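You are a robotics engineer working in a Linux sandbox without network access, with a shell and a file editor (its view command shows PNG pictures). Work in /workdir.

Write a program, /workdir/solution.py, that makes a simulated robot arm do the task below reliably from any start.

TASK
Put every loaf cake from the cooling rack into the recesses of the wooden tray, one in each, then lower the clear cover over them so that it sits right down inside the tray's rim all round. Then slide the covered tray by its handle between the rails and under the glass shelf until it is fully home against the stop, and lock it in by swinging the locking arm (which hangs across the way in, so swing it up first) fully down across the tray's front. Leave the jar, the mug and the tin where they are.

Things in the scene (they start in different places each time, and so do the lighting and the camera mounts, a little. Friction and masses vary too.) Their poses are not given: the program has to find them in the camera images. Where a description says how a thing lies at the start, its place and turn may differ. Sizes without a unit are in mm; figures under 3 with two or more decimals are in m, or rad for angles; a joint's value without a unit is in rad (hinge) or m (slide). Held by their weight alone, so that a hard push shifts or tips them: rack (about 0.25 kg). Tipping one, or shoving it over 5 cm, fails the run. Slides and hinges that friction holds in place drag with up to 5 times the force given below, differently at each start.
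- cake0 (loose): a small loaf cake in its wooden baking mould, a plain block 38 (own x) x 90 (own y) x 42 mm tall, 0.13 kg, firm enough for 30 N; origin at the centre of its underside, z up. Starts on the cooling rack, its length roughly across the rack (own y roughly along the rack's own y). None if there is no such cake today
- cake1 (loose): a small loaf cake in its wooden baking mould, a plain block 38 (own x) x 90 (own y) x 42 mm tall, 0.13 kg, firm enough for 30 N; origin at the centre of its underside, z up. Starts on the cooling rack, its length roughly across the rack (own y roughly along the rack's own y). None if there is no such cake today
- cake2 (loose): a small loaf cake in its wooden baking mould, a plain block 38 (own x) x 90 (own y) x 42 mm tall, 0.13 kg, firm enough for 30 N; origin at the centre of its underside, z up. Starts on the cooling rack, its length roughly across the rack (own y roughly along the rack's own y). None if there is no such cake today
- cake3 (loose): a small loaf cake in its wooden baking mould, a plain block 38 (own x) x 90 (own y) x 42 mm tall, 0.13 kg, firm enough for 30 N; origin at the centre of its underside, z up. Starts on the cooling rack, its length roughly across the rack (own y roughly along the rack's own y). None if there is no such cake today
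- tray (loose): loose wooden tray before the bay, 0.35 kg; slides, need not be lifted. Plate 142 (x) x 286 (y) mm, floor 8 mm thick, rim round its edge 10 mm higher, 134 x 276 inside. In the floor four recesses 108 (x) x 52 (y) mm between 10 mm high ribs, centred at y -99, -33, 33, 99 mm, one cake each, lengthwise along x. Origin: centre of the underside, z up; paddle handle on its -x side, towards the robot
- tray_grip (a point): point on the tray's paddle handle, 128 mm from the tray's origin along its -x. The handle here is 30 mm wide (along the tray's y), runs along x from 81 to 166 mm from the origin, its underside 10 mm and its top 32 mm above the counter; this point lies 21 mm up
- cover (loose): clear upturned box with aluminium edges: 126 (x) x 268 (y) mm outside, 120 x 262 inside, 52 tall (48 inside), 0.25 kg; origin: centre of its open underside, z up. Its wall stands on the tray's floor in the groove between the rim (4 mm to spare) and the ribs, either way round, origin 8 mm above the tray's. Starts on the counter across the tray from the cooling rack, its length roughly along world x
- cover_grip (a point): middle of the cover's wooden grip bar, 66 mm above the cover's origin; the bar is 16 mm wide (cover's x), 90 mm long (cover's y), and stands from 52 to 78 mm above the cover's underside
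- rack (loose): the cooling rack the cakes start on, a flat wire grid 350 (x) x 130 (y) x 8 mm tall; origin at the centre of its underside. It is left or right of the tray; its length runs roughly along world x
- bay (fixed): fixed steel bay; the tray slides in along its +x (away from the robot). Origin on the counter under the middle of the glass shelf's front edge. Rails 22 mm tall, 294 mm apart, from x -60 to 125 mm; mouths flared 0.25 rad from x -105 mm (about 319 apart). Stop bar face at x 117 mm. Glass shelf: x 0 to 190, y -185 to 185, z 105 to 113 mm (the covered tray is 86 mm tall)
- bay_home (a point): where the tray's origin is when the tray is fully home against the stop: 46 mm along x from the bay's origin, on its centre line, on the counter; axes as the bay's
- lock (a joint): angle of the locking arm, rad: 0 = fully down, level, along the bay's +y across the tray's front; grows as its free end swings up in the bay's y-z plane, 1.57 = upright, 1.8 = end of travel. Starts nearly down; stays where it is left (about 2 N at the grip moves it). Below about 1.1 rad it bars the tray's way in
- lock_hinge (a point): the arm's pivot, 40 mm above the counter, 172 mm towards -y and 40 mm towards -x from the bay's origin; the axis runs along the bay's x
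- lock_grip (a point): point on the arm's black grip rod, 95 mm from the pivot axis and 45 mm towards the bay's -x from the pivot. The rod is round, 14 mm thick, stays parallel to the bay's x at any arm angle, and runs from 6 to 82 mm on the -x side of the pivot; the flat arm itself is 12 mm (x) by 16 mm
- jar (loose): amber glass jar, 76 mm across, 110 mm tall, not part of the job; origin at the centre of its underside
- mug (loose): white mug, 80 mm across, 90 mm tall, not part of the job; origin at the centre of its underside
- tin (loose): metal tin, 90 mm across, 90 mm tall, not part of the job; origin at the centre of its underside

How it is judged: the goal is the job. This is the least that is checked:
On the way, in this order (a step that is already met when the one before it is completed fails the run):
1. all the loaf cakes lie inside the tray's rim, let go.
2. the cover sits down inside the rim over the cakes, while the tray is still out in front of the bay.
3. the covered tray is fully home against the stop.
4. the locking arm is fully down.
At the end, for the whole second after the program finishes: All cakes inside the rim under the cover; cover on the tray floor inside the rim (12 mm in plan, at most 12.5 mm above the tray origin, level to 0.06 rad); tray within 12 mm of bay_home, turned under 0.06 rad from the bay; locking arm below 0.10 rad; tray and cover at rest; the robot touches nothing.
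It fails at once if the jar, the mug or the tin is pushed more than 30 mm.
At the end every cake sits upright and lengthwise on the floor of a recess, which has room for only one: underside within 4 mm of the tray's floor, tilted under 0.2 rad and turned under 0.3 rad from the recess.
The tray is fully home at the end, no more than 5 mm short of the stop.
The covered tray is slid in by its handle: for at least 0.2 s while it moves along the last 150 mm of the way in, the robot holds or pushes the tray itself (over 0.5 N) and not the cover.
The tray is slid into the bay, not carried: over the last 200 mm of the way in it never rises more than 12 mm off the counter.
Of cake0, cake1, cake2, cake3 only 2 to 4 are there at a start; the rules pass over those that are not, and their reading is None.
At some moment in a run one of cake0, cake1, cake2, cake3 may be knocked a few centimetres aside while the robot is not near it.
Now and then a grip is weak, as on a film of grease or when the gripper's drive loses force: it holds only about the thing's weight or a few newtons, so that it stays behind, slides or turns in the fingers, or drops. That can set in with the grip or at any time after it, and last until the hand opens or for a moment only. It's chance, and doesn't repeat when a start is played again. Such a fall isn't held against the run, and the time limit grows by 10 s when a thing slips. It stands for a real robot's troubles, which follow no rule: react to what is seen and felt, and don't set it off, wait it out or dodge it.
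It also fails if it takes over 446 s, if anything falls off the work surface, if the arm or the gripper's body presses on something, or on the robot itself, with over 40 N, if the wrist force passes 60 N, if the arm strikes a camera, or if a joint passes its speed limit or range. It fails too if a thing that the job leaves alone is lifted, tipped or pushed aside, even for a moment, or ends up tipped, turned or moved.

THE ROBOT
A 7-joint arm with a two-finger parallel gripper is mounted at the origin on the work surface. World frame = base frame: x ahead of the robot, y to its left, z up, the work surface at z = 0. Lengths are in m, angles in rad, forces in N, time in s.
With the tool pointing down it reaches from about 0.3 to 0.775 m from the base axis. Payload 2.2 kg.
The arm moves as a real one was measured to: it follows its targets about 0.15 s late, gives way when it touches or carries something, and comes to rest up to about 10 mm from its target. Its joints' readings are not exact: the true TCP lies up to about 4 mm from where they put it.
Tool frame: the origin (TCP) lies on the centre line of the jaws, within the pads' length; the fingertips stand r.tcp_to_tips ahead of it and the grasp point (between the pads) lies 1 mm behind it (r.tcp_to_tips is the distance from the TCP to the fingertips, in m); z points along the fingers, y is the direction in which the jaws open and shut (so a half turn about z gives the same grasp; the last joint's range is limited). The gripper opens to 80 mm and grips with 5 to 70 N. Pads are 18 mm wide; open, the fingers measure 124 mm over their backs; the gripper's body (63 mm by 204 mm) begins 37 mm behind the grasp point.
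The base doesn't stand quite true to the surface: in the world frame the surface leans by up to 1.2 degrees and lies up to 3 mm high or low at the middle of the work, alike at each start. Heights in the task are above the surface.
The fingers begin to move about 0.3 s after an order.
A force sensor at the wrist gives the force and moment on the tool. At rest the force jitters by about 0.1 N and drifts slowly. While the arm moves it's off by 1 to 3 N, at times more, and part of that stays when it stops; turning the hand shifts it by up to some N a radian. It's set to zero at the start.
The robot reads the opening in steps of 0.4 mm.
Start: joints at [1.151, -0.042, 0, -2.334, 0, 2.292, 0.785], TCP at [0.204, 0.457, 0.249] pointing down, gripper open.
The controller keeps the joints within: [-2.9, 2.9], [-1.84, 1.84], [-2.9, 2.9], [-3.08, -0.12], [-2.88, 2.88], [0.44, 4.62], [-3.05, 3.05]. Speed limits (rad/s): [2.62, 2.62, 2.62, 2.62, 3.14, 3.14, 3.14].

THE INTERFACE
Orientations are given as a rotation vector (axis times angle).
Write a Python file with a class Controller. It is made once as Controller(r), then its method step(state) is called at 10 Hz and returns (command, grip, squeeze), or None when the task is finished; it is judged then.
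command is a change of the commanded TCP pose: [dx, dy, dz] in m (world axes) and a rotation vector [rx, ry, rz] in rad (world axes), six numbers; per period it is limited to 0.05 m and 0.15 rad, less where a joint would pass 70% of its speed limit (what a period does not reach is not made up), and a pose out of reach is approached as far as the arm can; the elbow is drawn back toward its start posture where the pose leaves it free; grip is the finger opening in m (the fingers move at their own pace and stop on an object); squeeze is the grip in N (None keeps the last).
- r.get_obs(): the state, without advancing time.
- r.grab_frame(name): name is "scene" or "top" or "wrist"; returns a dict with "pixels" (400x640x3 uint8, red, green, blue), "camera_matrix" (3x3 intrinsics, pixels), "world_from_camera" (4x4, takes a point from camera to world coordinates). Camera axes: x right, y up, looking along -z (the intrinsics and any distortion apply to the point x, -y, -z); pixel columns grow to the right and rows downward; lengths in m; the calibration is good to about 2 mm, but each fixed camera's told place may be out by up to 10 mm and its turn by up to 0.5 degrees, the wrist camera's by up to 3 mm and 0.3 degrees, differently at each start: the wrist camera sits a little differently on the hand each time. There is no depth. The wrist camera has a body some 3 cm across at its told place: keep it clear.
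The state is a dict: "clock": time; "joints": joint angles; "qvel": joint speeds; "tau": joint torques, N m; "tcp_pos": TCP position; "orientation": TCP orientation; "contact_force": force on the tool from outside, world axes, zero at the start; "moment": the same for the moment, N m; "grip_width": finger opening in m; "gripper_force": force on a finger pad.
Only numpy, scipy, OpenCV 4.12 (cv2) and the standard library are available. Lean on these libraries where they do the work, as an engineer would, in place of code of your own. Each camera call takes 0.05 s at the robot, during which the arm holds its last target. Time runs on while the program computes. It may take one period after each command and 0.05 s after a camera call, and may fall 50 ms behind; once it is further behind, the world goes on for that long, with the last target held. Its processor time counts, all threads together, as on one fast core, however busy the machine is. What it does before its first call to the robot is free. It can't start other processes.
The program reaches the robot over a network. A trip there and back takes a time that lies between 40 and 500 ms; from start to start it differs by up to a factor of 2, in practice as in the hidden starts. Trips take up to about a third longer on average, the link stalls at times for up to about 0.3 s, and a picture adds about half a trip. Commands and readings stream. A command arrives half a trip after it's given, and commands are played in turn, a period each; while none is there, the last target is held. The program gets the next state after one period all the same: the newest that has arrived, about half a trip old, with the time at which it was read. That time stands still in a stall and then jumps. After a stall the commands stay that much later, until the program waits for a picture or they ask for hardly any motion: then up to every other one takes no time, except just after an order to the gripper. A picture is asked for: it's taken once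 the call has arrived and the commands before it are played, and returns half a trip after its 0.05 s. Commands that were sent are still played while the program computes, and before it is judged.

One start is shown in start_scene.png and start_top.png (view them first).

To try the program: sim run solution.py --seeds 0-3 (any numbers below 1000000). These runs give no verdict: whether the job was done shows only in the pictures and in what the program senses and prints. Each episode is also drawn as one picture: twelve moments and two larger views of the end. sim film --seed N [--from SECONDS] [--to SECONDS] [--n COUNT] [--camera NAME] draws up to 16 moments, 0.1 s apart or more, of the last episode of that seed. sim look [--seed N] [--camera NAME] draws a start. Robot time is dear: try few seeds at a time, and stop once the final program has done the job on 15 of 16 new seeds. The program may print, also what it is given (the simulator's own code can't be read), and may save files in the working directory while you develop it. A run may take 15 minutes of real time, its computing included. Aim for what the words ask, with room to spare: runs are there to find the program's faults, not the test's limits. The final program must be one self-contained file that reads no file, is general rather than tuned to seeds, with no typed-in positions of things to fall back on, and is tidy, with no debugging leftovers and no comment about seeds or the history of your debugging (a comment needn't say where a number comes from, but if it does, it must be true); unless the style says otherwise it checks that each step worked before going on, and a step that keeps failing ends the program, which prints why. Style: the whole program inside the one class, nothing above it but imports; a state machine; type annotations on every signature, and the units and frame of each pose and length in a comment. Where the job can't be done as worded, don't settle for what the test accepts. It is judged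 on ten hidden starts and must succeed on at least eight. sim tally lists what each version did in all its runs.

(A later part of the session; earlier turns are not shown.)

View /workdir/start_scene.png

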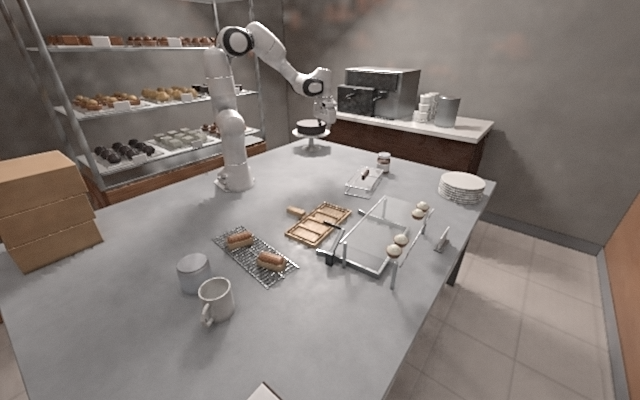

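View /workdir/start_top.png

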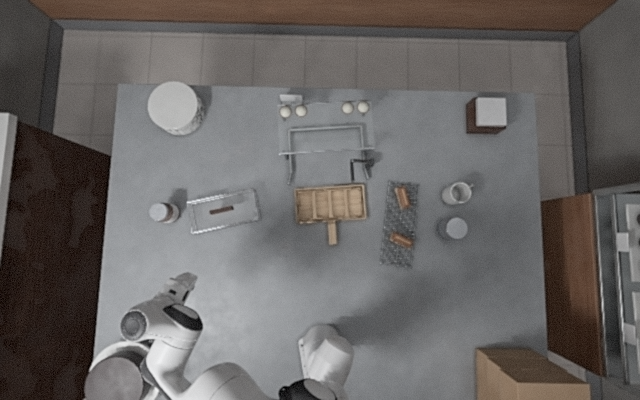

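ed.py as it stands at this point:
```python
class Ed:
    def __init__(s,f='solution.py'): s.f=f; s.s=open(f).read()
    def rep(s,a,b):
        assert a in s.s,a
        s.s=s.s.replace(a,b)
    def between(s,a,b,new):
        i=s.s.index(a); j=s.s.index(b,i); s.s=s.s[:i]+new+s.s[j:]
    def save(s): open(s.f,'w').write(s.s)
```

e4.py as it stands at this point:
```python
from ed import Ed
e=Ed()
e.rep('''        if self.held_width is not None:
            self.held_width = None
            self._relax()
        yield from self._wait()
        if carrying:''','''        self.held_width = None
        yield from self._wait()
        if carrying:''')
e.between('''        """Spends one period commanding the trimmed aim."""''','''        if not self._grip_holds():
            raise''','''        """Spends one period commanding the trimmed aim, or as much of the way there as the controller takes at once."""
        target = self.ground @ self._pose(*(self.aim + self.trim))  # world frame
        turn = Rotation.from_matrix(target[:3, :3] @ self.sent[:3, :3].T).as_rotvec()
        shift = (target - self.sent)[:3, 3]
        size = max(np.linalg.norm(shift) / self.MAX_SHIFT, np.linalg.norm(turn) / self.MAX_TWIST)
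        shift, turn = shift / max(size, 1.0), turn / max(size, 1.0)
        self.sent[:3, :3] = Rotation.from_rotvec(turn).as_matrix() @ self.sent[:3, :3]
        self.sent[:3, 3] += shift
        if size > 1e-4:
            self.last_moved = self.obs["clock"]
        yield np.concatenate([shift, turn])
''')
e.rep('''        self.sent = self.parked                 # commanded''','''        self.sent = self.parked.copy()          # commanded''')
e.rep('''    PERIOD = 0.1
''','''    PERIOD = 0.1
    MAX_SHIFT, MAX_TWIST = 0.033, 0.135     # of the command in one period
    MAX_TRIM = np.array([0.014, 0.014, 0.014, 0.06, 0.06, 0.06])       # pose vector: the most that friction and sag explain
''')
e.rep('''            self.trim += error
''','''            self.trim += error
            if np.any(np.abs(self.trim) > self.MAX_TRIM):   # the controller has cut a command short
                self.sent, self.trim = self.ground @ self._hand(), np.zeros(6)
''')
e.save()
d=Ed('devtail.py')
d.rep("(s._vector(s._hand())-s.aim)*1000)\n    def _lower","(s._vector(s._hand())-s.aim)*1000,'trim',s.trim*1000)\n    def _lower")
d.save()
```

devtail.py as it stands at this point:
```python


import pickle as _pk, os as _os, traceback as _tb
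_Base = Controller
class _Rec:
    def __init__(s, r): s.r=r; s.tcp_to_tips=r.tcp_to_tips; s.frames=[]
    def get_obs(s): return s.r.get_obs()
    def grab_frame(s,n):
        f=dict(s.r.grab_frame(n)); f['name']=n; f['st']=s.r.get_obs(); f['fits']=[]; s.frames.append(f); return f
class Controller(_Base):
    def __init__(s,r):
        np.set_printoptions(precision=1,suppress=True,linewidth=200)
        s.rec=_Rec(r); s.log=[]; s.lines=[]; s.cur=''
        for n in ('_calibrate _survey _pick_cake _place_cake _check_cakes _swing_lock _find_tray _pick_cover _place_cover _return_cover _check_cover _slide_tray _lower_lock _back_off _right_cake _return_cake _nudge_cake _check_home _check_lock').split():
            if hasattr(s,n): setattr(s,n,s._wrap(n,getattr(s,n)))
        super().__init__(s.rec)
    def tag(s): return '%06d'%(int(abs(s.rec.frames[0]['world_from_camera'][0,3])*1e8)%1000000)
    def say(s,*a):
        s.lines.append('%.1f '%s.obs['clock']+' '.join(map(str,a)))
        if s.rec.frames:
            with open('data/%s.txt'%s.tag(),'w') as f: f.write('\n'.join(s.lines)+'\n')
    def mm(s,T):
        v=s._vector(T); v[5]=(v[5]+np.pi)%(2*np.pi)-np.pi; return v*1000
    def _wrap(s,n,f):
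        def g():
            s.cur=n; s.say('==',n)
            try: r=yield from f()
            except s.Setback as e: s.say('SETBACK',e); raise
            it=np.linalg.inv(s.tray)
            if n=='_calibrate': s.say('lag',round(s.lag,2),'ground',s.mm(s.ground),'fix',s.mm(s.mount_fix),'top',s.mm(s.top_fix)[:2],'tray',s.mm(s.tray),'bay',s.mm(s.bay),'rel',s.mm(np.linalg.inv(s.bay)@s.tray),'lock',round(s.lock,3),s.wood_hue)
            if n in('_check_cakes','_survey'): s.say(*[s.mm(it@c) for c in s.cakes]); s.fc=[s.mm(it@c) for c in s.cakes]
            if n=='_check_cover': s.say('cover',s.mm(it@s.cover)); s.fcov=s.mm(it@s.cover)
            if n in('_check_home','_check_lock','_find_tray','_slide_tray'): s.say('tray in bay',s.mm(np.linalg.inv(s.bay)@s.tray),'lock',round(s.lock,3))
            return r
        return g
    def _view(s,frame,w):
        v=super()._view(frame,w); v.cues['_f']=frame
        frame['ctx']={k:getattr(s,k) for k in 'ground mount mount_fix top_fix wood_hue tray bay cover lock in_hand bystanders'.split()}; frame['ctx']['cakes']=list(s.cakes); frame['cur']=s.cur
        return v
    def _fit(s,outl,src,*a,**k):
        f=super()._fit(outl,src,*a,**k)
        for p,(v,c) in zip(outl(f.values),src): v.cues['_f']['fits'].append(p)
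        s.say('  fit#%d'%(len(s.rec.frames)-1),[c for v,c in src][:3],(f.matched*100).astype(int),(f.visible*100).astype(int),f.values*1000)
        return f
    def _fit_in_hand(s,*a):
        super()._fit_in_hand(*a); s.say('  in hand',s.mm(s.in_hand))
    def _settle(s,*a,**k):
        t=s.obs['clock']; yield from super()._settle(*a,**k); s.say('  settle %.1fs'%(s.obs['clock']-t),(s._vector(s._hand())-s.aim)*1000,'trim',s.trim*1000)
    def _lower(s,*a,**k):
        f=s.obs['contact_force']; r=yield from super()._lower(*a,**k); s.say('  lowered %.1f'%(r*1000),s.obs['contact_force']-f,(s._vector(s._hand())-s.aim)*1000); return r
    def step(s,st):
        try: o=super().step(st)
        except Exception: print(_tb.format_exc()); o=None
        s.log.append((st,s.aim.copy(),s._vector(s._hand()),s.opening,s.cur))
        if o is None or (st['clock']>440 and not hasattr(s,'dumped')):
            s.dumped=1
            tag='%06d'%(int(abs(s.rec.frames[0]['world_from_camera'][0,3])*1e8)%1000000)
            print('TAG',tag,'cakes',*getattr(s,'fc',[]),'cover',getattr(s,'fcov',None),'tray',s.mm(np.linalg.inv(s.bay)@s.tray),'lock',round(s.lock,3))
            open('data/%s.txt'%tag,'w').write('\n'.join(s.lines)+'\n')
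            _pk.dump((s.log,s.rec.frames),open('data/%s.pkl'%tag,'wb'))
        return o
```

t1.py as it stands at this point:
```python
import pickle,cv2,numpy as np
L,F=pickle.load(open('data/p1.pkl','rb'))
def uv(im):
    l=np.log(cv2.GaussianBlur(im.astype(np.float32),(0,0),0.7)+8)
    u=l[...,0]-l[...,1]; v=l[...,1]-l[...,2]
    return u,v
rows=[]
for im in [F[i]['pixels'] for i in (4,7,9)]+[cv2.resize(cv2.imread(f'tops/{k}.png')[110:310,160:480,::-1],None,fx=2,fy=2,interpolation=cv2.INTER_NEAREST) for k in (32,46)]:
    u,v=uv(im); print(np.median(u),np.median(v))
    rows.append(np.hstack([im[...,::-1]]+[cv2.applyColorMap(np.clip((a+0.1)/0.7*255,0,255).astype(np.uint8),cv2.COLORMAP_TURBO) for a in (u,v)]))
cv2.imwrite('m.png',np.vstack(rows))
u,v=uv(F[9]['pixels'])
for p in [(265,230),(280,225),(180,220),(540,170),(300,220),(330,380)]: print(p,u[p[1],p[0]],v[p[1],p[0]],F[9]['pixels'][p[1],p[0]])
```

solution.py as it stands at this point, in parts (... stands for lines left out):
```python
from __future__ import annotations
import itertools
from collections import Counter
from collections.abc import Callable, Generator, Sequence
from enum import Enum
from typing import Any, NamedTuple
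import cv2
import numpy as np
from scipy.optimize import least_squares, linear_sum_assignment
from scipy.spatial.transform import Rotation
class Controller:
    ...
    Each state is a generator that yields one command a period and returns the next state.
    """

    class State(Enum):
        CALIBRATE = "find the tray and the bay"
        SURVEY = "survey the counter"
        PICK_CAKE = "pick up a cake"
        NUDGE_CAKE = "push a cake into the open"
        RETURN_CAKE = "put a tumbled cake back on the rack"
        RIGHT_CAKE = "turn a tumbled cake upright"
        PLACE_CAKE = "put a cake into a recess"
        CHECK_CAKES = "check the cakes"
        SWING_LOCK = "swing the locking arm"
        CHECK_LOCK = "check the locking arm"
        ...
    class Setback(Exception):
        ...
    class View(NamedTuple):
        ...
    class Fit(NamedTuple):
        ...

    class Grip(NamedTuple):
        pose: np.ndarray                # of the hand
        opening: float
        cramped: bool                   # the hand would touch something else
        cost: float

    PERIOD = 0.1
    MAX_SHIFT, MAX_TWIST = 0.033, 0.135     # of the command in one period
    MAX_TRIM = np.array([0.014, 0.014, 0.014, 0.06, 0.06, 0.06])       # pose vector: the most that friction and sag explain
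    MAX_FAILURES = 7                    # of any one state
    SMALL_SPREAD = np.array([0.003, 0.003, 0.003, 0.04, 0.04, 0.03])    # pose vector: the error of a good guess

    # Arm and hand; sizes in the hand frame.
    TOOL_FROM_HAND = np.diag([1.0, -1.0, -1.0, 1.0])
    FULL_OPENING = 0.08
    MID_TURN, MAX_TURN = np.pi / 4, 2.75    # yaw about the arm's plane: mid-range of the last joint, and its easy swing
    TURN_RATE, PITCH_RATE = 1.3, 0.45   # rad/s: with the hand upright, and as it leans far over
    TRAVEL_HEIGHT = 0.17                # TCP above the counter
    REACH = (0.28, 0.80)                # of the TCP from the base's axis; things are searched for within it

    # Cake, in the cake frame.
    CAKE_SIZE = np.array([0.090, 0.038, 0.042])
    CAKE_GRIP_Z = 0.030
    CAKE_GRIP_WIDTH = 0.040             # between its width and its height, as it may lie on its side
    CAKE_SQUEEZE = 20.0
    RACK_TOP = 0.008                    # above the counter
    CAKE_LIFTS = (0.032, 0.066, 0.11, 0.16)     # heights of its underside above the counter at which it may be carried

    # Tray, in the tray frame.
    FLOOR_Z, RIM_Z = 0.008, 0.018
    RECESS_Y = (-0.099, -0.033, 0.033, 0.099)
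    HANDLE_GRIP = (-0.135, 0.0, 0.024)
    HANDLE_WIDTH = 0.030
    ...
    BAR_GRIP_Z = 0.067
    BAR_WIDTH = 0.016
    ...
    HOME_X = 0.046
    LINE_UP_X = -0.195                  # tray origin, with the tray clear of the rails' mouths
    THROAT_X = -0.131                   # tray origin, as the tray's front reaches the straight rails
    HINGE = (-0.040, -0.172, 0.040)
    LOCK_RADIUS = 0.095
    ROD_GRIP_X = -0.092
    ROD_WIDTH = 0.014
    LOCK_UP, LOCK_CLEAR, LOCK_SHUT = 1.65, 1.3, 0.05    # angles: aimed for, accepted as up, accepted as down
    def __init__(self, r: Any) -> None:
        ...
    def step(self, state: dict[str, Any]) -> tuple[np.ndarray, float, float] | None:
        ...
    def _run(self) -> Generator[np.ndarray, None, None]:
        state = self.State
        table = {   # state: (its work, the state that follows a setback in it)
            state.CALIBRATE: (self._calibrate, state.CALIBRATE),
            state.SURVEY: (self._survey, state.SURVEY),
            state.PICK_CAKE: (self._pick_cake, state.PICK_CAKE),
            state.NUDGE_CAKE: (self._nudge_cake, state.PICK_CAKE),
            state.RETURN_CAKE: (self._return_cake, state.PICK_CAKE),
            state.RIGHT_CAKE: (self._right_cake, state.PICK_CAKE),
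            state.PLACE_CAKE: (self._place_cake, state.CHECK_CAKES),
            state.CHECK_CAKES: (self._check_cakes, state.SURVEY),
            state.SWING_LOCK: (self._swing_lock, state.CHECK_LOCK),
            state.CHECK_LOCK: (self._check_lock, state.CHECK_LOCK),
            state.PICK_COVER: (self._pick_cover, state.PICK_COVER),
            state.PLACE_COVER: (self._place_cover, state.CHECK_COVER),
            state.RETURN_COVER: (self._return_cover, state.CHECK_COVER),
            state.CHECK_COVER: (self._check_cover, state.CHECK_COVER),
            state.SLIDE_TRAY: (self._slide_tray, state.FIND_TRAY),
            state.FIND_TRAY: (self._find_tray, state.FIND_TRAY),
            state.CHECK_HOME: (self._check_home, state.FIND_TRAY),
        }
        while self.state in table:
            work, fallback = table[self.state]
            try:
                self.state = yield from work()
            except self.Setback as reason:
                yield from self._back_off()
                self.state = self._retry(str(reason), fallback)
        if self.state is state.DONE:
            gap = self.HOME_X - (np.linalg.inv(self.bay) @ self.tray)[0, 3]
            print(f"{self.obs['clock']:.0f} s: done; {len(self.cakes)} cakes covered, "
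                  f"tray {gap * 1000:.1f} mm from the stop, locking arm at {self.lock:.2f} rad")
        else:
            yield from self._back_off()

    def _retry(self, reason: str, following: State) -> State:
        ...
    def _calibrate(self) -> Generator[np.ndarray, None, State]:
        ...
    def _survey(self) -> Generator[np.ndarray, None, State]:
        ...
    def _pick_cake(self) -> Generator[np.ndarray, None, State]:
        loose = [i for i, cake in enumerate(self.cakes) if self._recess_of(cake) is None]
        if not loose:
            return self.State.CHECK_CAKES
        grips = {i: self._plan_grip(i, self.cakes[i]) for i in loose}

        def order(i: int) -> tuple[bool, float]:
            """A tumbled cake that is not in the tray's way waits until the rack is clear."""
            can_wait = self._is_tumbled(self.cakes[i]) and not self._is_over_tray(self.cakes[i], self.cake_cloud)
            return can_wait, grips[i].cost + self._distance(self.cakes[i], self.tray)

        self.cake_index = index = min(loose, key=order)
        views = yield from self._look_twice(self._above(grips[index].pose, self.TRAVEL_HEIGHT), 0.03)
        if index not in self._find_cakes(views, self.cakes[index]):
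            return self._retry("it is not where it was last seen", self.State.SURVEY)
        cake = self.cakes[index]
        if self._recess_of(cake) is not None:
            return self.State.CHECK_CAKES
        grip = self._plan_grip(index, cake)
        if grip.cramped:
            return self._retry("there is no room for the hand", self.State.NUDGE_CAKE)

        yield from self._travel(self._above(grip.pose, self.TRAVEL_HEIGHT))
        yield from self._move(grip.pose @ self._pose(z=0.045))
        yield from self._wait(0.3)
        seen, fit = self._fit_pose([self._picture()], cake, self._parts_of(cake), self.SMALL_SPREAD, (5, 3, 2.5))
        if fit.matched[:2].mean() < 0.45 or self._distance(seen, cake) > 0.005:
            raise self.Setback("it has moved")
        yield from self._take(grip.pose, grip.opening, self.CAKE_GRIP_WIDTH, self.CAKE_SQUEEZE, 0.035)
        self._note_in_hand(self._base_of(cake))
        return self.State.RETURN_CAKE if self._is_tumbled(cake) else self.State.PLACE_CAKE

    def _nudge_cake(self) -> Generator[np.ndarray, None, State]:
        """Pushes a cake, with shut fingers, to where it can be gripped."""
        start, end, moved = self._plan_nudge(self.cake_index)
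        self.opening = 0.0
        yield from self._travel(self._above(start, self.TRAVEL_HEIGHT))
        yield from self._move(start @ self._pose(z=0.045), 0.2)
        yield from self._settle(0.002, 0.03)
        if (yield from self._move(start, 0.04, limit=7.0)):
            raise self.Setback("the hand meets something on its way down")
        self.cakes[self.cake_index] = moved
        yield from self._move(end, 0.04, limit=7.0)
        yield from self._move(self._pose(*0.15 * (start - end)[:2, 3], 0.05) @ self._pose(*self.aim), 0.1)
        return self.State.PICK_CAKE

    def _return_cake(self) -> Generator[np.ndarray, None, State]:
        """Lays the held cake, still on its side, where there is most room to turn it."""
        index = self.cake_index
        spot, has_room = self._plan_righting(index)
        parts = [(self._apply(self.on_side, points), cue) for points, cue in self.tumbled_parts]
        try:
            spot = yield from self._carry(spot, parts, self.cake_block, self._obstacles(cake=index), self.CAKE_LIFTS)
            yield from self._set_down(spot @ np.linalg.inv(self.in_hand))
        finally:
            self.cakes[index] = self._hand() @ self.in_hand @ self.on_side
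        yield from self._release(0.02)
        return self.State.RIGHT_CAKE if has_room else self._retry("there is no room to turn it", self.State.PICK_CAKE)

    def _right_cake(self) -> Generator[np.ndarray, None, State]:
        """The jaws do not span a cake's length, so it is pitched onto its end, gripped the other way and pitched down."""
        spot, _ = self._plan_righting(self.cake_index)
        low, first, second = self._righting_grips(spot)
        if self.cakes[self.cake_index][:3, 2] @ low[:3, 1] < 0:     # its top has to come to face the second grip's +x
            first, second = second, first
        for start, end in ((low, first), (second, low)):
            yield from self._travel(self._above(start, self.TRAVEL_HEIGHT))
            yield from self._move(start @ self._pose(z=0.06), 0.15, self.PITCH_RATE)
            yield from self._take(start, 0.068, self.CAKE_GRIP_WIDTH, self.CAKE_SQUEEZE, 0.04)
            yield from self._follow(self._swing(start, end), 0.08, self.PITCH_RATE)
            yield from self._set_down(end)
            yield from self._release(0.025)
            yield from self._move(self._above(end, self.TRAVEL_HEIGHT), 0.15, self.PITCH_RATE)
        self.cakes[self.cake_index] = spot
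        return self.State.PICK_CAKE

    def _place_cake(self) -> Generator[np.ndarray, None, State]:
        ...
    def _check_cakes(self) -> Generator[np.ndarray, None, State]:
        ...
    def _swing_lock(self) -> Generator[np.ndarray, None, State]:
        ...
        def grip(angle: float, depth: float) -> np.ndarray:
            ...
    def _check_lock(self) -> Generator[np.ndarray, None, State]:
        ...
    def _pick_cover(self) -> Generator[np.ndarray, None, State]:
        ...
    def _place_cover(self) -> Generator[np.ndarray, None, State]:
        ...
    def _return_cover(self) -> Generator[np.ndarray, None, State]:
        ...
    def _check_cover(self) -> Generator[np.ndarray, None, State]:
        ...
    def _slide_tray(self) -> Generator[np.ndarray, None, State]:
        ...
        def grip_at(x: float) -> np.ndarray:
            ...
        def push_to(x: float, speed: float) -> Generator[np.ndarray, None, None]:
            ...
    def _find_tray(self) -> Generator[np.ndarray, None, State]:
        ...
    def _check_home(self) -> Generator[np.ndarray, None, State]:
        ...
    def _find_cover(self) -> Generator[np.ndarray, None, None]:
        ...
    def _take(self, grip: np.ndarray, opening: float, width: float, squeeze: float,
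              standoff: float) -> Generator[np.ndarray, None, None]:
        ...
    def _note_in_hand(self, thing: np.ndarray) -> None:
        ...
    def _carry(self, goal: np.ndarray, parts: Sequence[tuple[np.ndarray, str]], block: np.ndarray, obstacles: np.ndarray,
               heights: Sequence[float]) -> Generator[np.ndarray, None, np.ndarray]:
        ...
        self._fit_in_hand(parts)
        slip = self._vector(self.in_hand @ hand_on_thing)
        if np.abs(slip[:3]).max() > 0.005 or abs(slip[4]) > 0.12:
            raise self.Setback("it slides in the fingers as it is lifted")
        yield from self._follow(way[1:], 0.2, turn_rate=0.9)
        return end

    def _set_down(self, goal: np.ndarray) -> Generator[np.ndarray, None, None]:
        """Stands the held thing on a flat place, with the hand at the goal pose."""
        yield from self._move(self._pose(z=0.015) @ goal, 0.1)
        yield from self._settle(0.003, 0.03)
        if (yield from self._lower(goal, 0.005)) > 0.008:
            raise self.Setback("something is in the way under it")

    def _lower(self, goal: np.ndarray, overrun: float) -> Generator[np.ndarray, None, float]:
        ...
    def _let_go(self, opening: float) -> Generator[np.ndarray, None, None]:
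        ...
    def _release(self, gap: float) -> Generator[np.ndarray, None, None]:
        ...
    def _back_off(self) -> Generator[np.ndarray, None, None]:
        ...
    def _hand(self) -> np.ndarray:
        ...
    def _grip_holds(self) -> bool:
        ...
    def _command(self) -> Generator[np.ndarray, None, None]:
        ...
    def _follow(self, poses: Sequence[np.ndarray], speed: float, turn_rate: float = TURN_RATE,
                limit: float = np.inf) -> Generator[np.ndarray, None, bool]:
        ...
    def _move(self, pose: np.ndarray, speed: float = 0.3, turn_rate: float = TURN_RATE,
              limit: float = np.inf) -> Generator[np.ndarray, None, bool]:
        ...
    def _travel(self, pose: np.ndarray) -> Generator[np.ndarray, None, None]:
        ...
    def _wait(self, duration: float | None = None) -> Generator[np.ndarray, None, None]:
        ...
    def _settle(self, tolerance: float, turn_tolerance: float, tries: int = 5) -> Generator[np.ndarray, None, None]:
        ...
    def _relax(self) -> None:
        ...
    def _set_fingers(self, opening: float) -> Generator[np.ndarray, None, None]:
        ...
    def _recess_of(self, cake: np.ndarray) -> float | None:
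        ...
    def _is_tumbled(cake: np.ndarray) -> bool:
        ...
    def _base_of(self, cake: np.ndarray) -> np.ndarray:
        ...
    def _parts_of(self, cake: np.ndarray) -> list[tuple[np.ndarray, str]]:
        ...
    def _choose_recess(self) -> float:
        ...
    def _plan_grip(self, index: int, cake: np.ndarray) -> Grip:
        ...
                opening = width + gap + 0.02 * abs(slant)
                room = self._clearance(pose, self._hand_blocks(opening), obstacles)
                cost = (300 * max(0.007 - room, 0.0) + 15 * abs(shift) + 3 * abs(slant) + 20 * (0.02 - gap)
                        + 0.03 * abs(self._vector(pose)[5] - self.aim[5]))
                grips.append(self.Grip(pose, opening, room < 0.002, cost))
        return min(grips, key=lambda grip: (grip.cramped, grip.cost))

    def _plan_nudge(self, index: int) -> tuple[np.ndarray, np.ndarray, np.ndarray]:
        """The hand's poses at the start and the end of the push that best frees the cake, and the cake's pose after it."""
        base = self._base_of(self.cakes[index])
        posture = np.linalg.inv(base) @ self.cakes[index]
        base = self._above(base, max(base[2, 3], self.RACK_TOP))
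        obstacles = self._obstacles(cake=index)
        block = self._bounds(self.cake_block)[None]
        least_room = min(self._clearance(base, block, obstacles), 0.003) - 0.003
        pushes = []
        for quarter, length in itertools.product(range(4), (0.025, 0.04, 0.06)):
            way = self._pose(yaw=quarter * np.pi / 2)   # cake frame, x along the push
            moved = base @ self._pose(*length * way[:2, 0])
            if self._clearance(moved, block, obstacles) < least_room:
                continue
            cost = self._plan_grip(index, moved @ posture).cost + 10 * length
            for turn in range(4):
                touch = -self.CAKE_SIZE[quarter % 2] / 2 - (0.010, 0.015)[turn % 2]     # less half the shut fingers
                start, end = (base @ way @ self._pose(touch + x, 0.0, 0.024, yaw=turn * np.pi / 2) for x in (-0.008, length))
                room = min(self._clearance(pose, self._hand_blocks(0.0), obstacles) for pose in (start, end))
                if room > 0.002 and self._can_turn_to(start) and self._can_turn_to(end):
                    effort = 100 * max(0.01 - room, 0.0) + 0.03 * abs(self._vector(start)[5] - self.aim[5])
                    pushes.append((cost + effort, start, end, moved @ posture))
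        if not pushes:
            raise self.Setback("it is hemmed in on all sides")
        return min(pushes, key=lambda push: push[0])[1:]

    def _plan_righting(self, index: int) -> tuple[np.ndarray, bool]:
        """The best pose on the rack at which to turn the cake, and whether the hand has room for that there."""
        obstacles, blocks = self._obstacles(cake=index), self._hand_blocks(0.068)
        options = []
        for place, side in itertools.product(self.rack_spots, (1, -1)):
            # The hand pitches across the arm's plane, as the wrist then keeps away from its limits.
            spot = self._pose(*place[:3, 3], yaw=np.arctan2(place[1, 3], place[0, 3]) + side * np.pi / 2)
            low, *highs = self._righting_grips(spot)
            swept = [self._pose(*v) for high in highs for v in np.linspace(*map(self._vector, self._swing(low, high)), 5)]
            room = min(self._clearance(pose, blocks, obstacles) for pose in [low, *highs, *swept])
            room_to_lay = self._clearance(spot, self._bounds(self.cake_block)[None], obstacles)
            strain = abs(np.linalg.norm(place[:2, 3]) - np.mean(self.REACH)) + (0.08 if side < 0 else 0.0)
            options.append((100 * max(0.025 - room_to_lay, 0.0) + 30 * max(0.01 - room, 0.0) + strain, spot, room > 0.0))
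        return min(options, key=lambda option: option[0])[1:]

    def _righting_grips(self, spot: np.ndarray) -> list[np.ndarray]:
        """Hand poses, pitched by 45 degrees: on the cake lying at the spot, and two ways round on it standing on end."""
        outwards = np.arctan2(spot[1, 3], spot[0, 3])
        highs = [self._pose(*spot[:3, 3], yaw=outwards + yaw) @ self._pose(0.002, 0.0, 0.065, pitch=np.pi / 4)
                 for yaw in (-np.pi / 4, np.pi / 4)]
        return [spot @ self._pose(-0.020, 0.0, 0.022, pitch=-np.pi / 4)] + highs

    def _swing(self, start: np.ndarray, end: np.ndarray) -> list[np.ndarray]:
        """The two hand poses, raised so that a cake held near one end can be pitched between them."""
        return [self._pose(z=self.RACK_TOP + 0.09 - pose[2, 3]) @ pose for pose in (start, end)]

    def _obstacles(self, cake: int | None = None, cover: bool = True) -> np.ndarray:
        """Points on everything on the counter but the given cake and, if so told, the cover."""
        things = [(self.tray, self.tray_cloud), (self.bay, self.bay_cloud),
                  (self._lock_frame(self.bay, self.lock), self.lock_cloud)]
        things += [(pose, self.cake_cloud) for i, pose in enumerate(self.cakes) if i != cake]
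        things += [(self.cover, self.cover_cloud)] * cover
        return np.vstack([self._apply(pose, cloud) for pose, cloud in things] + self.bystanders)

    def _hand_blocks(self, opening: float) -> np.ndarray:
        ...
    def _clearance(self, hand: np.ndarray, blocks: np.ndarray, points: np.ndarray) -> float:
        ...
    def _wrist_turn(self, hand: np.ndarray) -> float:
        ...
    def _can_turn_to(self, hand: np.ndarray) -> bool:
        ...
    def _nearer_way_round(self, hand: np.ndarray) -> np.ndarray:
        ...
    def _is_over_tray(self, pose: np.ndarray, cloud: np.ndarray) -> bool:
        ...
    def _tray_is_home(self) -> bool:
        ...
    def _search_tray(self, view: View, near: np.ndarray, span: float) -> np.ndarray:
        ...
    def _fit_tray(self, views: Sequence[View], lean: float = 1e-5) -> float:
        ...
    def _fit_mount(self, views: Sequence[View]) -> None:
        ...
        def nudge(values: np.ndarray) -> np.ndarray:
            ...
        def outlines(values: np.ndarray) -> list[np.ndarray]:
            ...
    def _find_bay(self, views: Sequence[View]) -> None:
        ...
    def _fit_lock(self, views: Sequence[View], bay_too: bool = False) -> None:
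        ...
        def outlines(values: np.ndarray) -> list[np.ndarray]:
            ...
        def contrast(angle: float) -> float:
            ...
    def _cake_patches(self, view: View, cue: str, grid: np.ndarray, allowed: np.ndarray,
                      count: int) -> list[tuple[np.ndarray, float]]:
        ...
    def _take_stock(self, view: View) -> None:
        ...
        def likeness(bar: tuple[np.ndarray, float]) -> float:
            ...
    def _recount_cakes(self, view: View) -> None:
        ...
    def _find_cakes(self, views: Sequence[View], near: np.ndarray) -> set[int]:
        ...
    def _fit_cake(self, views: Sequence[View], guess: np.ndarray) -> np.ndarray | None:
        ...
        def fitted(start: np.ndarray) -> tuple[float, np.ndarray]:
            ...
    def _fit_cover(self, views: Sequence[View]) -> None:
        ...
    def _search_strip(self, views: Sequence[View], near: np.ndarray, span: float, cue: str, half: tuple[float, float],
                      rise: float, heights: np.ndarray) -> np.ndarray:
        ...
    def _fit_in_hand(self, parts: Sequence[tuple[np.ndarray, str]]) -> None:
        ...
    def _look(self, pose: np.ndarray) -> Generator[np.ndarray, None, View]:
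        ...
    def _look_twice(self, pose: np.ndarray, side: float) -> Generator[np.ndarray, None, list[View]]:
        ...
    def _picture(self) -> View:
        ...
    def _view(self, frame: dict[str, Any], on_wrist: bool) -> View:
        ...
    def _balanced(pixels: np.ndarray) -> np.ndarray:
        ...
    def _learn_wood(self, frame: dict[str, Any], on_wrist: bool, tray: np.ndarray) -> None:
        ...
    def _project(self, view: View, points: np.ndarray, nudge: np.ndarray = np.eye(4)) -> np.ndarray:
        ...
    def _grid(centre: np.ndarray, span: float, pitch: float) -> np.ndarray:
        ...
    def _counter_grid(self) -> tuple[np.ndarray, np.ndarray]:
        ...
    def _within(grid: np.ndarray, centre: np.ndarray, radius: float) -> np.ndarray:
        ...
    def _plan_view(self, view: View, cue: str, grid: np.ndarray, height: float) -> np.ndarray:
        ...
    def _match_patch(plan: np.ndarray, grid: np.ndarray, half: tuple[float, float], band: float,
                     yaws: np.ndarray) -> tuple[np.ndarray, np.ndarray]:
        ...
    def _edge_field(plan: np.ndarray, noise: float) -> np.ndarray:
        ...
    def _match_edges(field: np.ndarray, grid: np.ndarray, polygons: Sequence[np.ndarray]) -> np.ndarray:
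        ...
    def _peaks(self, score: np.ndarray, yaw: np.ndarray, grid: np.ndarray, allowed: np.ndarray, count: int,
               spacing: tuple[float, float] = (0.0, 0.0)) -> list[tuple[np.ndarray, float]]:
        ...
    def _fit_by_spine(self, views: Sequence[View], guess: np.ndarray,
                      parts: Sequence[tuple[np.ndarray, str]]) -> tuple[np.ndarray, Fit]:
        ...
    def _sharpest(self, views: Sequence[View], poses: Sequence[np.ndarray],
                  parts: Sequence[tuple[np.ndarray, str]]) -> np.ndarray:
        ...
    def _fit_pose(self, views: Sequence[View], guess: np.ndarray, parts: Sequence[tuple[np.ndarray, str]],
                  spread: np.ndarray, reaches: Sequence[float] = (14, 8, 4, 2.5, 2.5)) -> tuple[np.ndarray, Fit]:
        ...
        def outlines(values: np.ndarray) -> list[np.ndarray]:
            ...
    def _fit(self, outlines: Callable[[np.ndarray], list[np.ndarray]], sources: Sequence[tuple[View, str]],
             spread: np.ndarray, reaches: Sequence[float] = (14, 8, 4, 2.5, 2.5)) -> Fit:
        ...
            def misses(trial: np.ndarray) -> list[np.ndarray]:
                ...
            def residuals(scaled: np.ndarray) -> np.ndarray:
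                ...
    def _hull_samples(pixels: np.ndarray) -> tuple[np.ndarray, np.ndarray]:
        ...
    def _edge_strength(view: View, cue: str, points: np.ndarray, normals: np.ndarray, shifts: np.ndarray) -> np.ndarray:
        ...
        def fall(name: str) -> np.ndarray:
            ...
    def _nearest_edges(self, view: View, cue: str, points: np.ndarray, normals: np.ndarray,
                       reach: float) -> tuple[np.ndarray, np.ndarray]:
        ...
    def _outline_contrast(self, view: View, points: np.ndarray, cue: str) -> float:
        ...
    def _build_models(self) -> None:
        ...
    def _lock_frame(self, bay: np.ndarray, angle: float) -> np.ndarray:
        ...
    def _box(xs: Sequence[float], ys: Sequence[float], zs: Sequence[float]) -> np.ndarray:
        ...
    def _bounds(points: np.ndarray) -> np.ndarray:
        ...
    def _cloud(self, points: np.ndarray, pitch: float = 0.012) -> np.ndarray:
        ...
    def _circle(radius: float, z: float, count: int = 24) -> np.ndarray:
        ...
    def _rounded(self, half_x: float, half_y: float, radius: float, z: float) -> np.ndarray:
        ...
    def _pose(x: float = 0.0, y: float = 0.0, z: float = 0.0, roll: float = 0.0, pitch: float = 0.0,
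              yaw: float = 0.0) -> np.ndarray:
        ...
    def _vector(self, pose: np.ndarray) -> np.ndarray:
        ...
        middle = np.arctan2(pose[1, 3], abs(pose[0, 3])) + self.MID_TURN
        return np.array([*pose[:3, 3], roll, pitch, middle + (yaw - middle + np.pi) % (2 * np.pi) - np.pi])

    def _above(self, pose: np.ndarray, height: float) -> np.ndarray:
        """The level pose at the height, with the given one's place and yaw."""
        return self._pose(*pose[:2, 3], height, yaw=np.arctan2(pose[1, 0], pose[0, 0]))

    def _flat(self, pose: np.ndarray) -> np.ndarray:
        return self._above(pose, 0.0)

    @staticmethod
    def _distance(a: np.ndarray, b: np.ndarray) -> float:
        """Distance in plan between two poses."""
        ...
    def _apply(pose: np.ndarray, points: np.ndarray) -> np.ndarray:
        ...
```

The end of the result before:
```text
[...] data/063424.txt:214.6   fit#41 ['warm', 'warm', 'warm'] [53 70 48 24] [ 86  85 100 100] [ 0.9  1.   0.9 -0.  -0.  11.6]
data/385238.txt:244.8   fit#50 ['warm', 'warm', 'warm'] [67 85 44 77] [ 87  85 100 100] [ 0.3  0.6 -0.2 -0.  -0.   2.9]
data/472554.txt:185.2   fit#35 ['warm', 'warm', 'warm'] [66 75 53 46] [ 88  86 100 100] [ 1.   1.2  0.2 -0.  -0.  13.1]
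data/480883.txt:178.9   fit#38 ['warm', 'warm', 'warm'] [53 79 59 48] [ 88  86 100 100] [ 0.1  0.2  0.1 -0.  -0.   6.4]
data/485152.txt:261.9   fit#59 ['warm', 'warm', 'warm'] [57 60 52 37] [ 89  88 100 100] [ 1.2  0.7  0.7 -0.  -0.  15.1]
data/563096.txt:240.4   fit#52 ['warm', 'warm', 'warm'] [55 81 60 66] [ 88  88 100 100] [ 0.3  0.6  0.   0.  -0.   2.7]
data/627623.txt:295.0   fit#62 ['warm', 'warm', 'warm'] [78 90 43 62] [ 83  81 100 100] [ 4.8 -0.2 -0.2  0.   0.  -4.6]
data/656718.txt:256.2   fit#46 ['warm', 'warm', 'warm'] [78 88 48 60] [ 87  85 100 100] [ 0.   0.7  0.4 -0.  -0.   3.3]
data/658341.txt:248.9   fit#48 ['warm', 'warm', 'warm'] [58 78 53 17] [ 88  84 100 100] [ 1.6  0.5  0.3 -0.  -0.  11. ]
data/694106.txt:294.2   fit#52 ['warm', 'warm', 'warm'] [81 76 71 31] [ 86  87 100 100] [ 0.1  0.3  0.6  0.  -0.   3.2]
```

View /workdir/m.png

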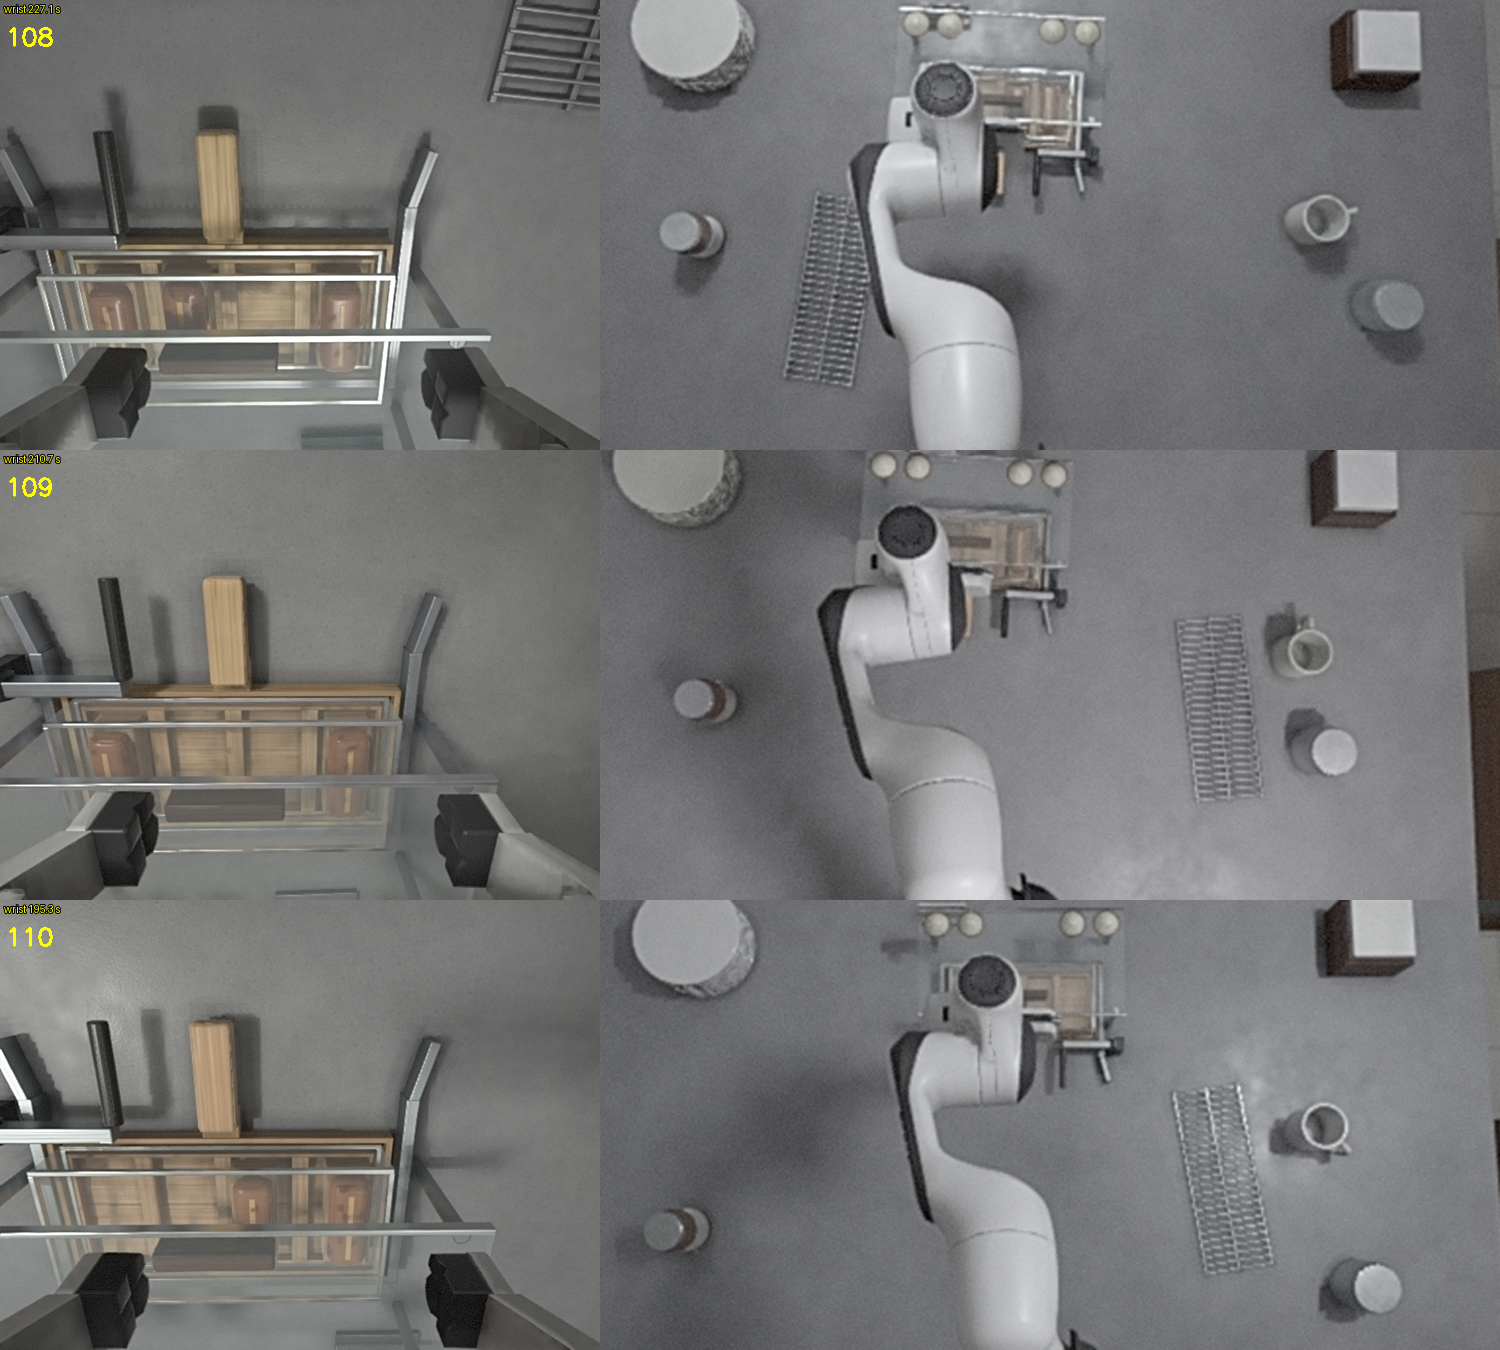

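```bash
cd /workdir && cp solution.py sol_v18.py && cat > e10.py <<'E'
from ed import Ed
e=Ed()
e.rep('''        NUDGE_CAKE = "push''','''        PULL_CAKE = "pull a cake into the open"
        NUDGE_CAKE = "push''')
e.rep('''            state.NUDGE_CAKE: (''','''            state.PULL_CAKE: (self._pull_cake, state.PICK_CAKE),
            state.NUDGE_CAKE: (''')
e.rep('"there is no room for the hand", self.State.NUDGE_CAKE)','"there is no room for the hand", self.State.PULL_CAKE)')
e.between('    def _nudge_cake(self','    def _return_cake(','''    def _pull_cake(self) -> Generator[np.ndarray, None, State]:
        """Draws a cake away from tall things by its end, with the hand leaning back from them."""
        pull = self._plan_pull(self.cake_index)
        if pull is None:
            return self.State.NUDGE_CAKE
        yield from self._shift_leaning(pull.start, pull.end, self.PULL_OPENING, pull.end[2, 3] + 0.01)
        self.cakes[self.cake_index] = pull.cake
        return self.State.PICK_CAKE

    def _nudge_cake(self) -> Generator[np.ndarray, None, State]:
        """Pushes a cake, with shut fingers, to where it can be gripped."""
        push = self._plan_nudge(self.cake_index)
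        self.opening = 0.0
        yield from self._travel(self._above(push.start, self.TRAVEL_HEIGHT))
        yield from self._move(self._pose(z=0.06) @ push.start, 0.15, self.PITCH_RATE)
        yield from self._settle(0.002, 0.03)
        if (yield from self._move(push.start, 0.04, limit=7.0)):
            raise self.Setback("the hand meets something on its way down")
        self.cakes[self.cake_index] = push.cake
        yield from self._move(push.end, 0.04, limit=7.0)
        yield from self._move(self._pose(*0.15 * (push.start - push.end)[:2, 3], 0.06) @ self._pose(*self.aim), 0.1)
        yield from self._straighten()
        return self.State.PICK_CAKE

''')
e.between('''        for start, end in ((low, first), (second, low)):''','''        self.cakes[self.cake_index] = spot''','''        for start, end in ((low, first), (second, low)):
            yield from self._shift_leaning(start, end, self.TURN_OPENING, self.TURN_HEIGHT)
''')
e.rep('''    def _set_down(self''','''    def _shift_leaning(self, start: np.ndarray, end: np.ndarray, opening: float,
                       height: float) -> Generator[np.ndarray, None, None]:
        """Grips a cake at one leaning hand pose, crosses with the TCP at the height and leaves it at another."""
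        standoff = start @ self._pose(z=0.07)
        yield from self._travel(self._above(standoff, self.TRAVEL_HEIGHT))
        yield from self._move(standoff, 0.15, self.PITCH_RATE)
        yield from self._take(start, opening, self.CAKE_GRIP_WIDTH, self.CAKE_SQUEEZE, 0.04)
        yield from self._follow([self._raised(start, height), self._raised(end, height)], 0.08, self.PITCH_RATE)
        yield from self._set_down(end)
        yield from self._release(0.016)
        yield from self._straighten()

    def _straighten(self) -> Generator[np.ndarray, None, None]:
        """Brings a leaning hand upright on its way up to the travelling height."""
        yield from self._move(self._above(self._pose(*self.aim), self.TRAVEL_HEIGHT), 0.15, self.PITCH_RATE)

    def _set_down(self''')
e.between('    def _swing(self','    def _obstacles(','')
e.rep('''            swept = [self._pose(*v) for high in highs for v in np.linspace(*map(self._vector, self._swing(low, high)), 5)]
''','''            first, *lasts = (self._vector(self._raised(grip, self.TURN_HEIGHT)) for grip in (low, *highs))
            swept = [self._pose(*v) for last in lasts for v in np.linspace(first, last, 5)]
''')
e.rep('self._hand_blocks(0.068)','self._hand_blocks(self.TURN_OPENING)')
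e.rep('''    def _flat(self''','''    def _raised(self, pose: np.ndarray, height: float) -> np.ndarray:
        """The pose moved straight up or down to the height."""
        return self._pose(z=height - pose[2, 3]) @ pose

    def _flat(self''')
e.rep('''    RACK_TOP = 0.008 ''','''    PULL_OPENING, TURN_OPENING = 0.054, 0.068   # of the fingers: to pull a cake out, and to turn a tumbled one
    TURN_HEIGHT = 0.098                 # TCP above the counter, at which a cake held near one end can be pitched
    RACK_TOP = 0.008 ''')
e.rep('''    PERIOD = 0.1
''','''    class Shift(NamedTuple):
        start: np.ndarray               # the hand's first pose
        end: np.ndarray                 # the hand's last pose
        cake: np.ndarray                # the cake's pose afterwards
        cost: float

    PERIOD = 0.1
''')
e.between('    def _plan_nudge(self','    def _plan_righting(','''    def _plan_moves(self, index: int, headings: Sequence[float]) -> list[tuple[float, float, np.ndarray, float]]:
        """Clear moves of the cake along headings in its base's frame: heading, length, its new pose, cost of a grip there."""
        cake, obstacles = self.cakes[index], self._obstacles(cake=index)
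        base, block = self._base_of(cake), self._bounds(self.cake_block)[None]
        lift = max(self.RACK_TOP - self._apply(cake, self.cake_block)[:, 2].min(), 0.0)     # it may come to lie on the rack
        least_room = min(self._clearance(self._pose(z=lift) @ cake, block, obstacles), 0.003) - 0.003
        moves = []
        for heading, length in itertools.product(headings, (0.025, 0.045, 0.07)):
            way = (self._flat(base) @ self._pose(yaw=heading))[:2, 0]
            halfway, moved = (self._pose(*share * length * way, lift) @ cake for share in (0.5, 1.0))
            if min(self._clearance(pose, block, obstacles) for pose in (halfway, moved)) >= least_room:
                moves.append((heading, length, moved, self._plan_grip(index, moved).cost + 10 * length))
        return moves

    def _plan_pull(self, index: int) -> Shift | None:
        """The pull by one end that best frees the cake, if the hand has room for any."""
        cake, obstacles, blocks = self.cakes[index], self._obstacles(cake=index), self._hand_blocks(self.PULL_OPENING)
        pulls = []
        for heading, _, moved, cost in self._plan_moves(index, (0.0, np.pi)):
            end_of_cake = self._base_of(cake) @ self._pose(yaw=heading) @ self._pose(0.034, 0.0, 0.028)
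            for lean, yaw in ((0.4, np.pi), (0.7, np.pi), (0.5, 0.0)):      # with a yaw of pi the camera is uppermost
                start = end_of_cake @ self._pose(pitch=lean) @ self._pose(yaw=yaw)
                end = moved @ np.linalg.inv(cake) @ start
                room = min(self._clearance(pose, blocks, obstacles) for pose in (start, end))
                if room > 0.002 and self._can_turn_to(start) and self._can_turn_to(end):
                    pulls.append(self.Shift(start, end, moved, cost + 100 * max(0.012 - room, 0.0) + lean))
        return min(pulls, key=lambda pull: pull.cost, default=None)

    def _plan_nudge(self, index: int) -> Shift:
        """The push that best frees the cake."""
        base, obstacles = self._base_of(self.cakes[index]), self._obstacles(cake=index)
        base = self._above(base, max(base[2, 3], self.RACK_TOP))
        # Yaw from the push, pitch, and half the shut fingers' size along the push; the hand never leans over the cake.
        stances = [(0.0, pitch, 0.012) for pitch in (0.0, -0.7)] + [(np.pi, 0.0, 0.010)]
        stances += itertools.product((np.pi / 2, -np.pi / 2), (0.0, -0.7), (0.015,))
        pushes = []
        for heading, length, moved, cost in self._plan_moves(index, np.arange(4) * np.pi / 2):
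            way = base @ self._pose(yaw=heading)    # x along the push
            face = np.abs(self._pose(yaw=heading)[:3, 0]) @ self.CAKE_SIZE / 2
            for (yaw, pitch, fingers), aside in itertools.product(stances, (0.0, -0.01, 0.01)):
                start, end = (way @ self._pose(x - face - fingers, aside, 0.024, pitch=pitch, yaw=yaw) for x in (-0.008, length))
                room = min(self._clearance(pose, self._hand_blocks(0.0), obstacles) for pose in (start, end))
                if room > 0.002 and self._can_turn_to(start) and self._can_turn_to(end):
                    effort = 50 * abs(aside) - pitch + 0.03 * abs(self._vector(start)[5] - self.aim[5])
                    pushes.append(self.Shift(start, end, moved, cost + 100 * max(0.01 - room, 0.0) + effort))
        if not pushes:
            raise self.Setback("it is hemmed in on all sides")
        return min(pushes, key=lambda push: push.cost)

''')
e.save()
d=Ed('devtail.py'); d.rep('_return_cake _nudge','_return_cake _pull_cake _nudge'); d.save()
E
python3 e10.py; cat > mc.py <<'E'
import pickle,cv2,numpy as np,time,sys,importlib,collections
C=importlib.import_module(sys.argv[1]).Controller
np.set_printoptions(precision=0,suppress=True,linewidth=200)
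L,F=pickle.load(open('data/p1.pkl','rb'))
class Rb:
    tcp_to_tips=.008
    def get_obs(s): return F[2]['st']
c=C(Rb()); c.mount=np.linalg.inv(c._hand())@F[2]['world_from_camera']
rng=np.random.default_rng(0); res=collections.Counter(); tmax=0
for k in range(1,47):
    im=cv2.imread(f'tops/{k}.png'); f=dict(F[0],pixels=im[...,::-1].copy())
    c.tray=c._search_tray(c._view(f,False),c._pose(.54),.26); c._learn_wood(f,False,c.tray); c._take_stock(c._view(f,False))
    c.bay=c.tray@c._pose(.197); c.lock=.4; start=list(c.cakes); cen=[b.mean(0) for b in c.bystanders]
    for i,cake in enumerate(start):
      for a in np.arange(12)*np.pi/6+rng.uniform(0,.5):
        D=rng.uniform(.03,.08); w=rng.uniform(-.3,.3); T=cake
        for s in np.linspace(0,1,16):
            U=c._pose(s*D*np.cos(a),s*D*np.sin(a))@cake@c._pose(yaw=s*w); P=c._apply(U,c.cake_cloud)
            if min(np.linalg.norm((P-q)[:,:2],axis=1).min() for q in cen)<.042: break
            if c._is_over_tray(U,c.cake_cloud): break
            T=U
        if min(np.linalg.norm(T[:2,3]-q[:2]) for q in cen)>.2: res['far']+=1; continue
        c.cakes=[T]; hist=''
        for n in range(4):
            if not c._plan_grip(0,c.cakes[0]).cramped: break
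            t=time.time()
            try:
                p=c._plan_pull(0) if hasattr(c,'_plan_pull') else None
                if p is not None: c.cakes[0]=p.cake; hist+='P'
                else:
                    p=c._plan_nudge(0); c.cakes[0]=p[2]; hist+='n' if abs(c._vector(p[0])[4])<.1 else 'L'
            except c.Setback: hist+='X'; break
            tmax=max(tmax,time.time()-t)
        else: hist+='X'
        res[hist]+=1
        if 'X' in hist and len(sys.argv)>2: print(k,hist,T[:2,3]*1000,[(np.linalg.inv(T)@np.r_[q,1])[:2]*1000 for q in cen if np.linalg.norm(T[:2,3]-q[:2])<.2])
print(sys.argv[1],dict(res),round(tmax,2))
E
export OMP_NUM_THREADS=1; python3 mc.py sol_v18 & python3 mc.py solution v; wait
```

```text
solution {'far': 1275, '': 438, 'P': 2, 'n': 1} 0.56
sol_v18 {'far': 1275, '': 438, 'X': 1, 'n': 2} 0.21
```

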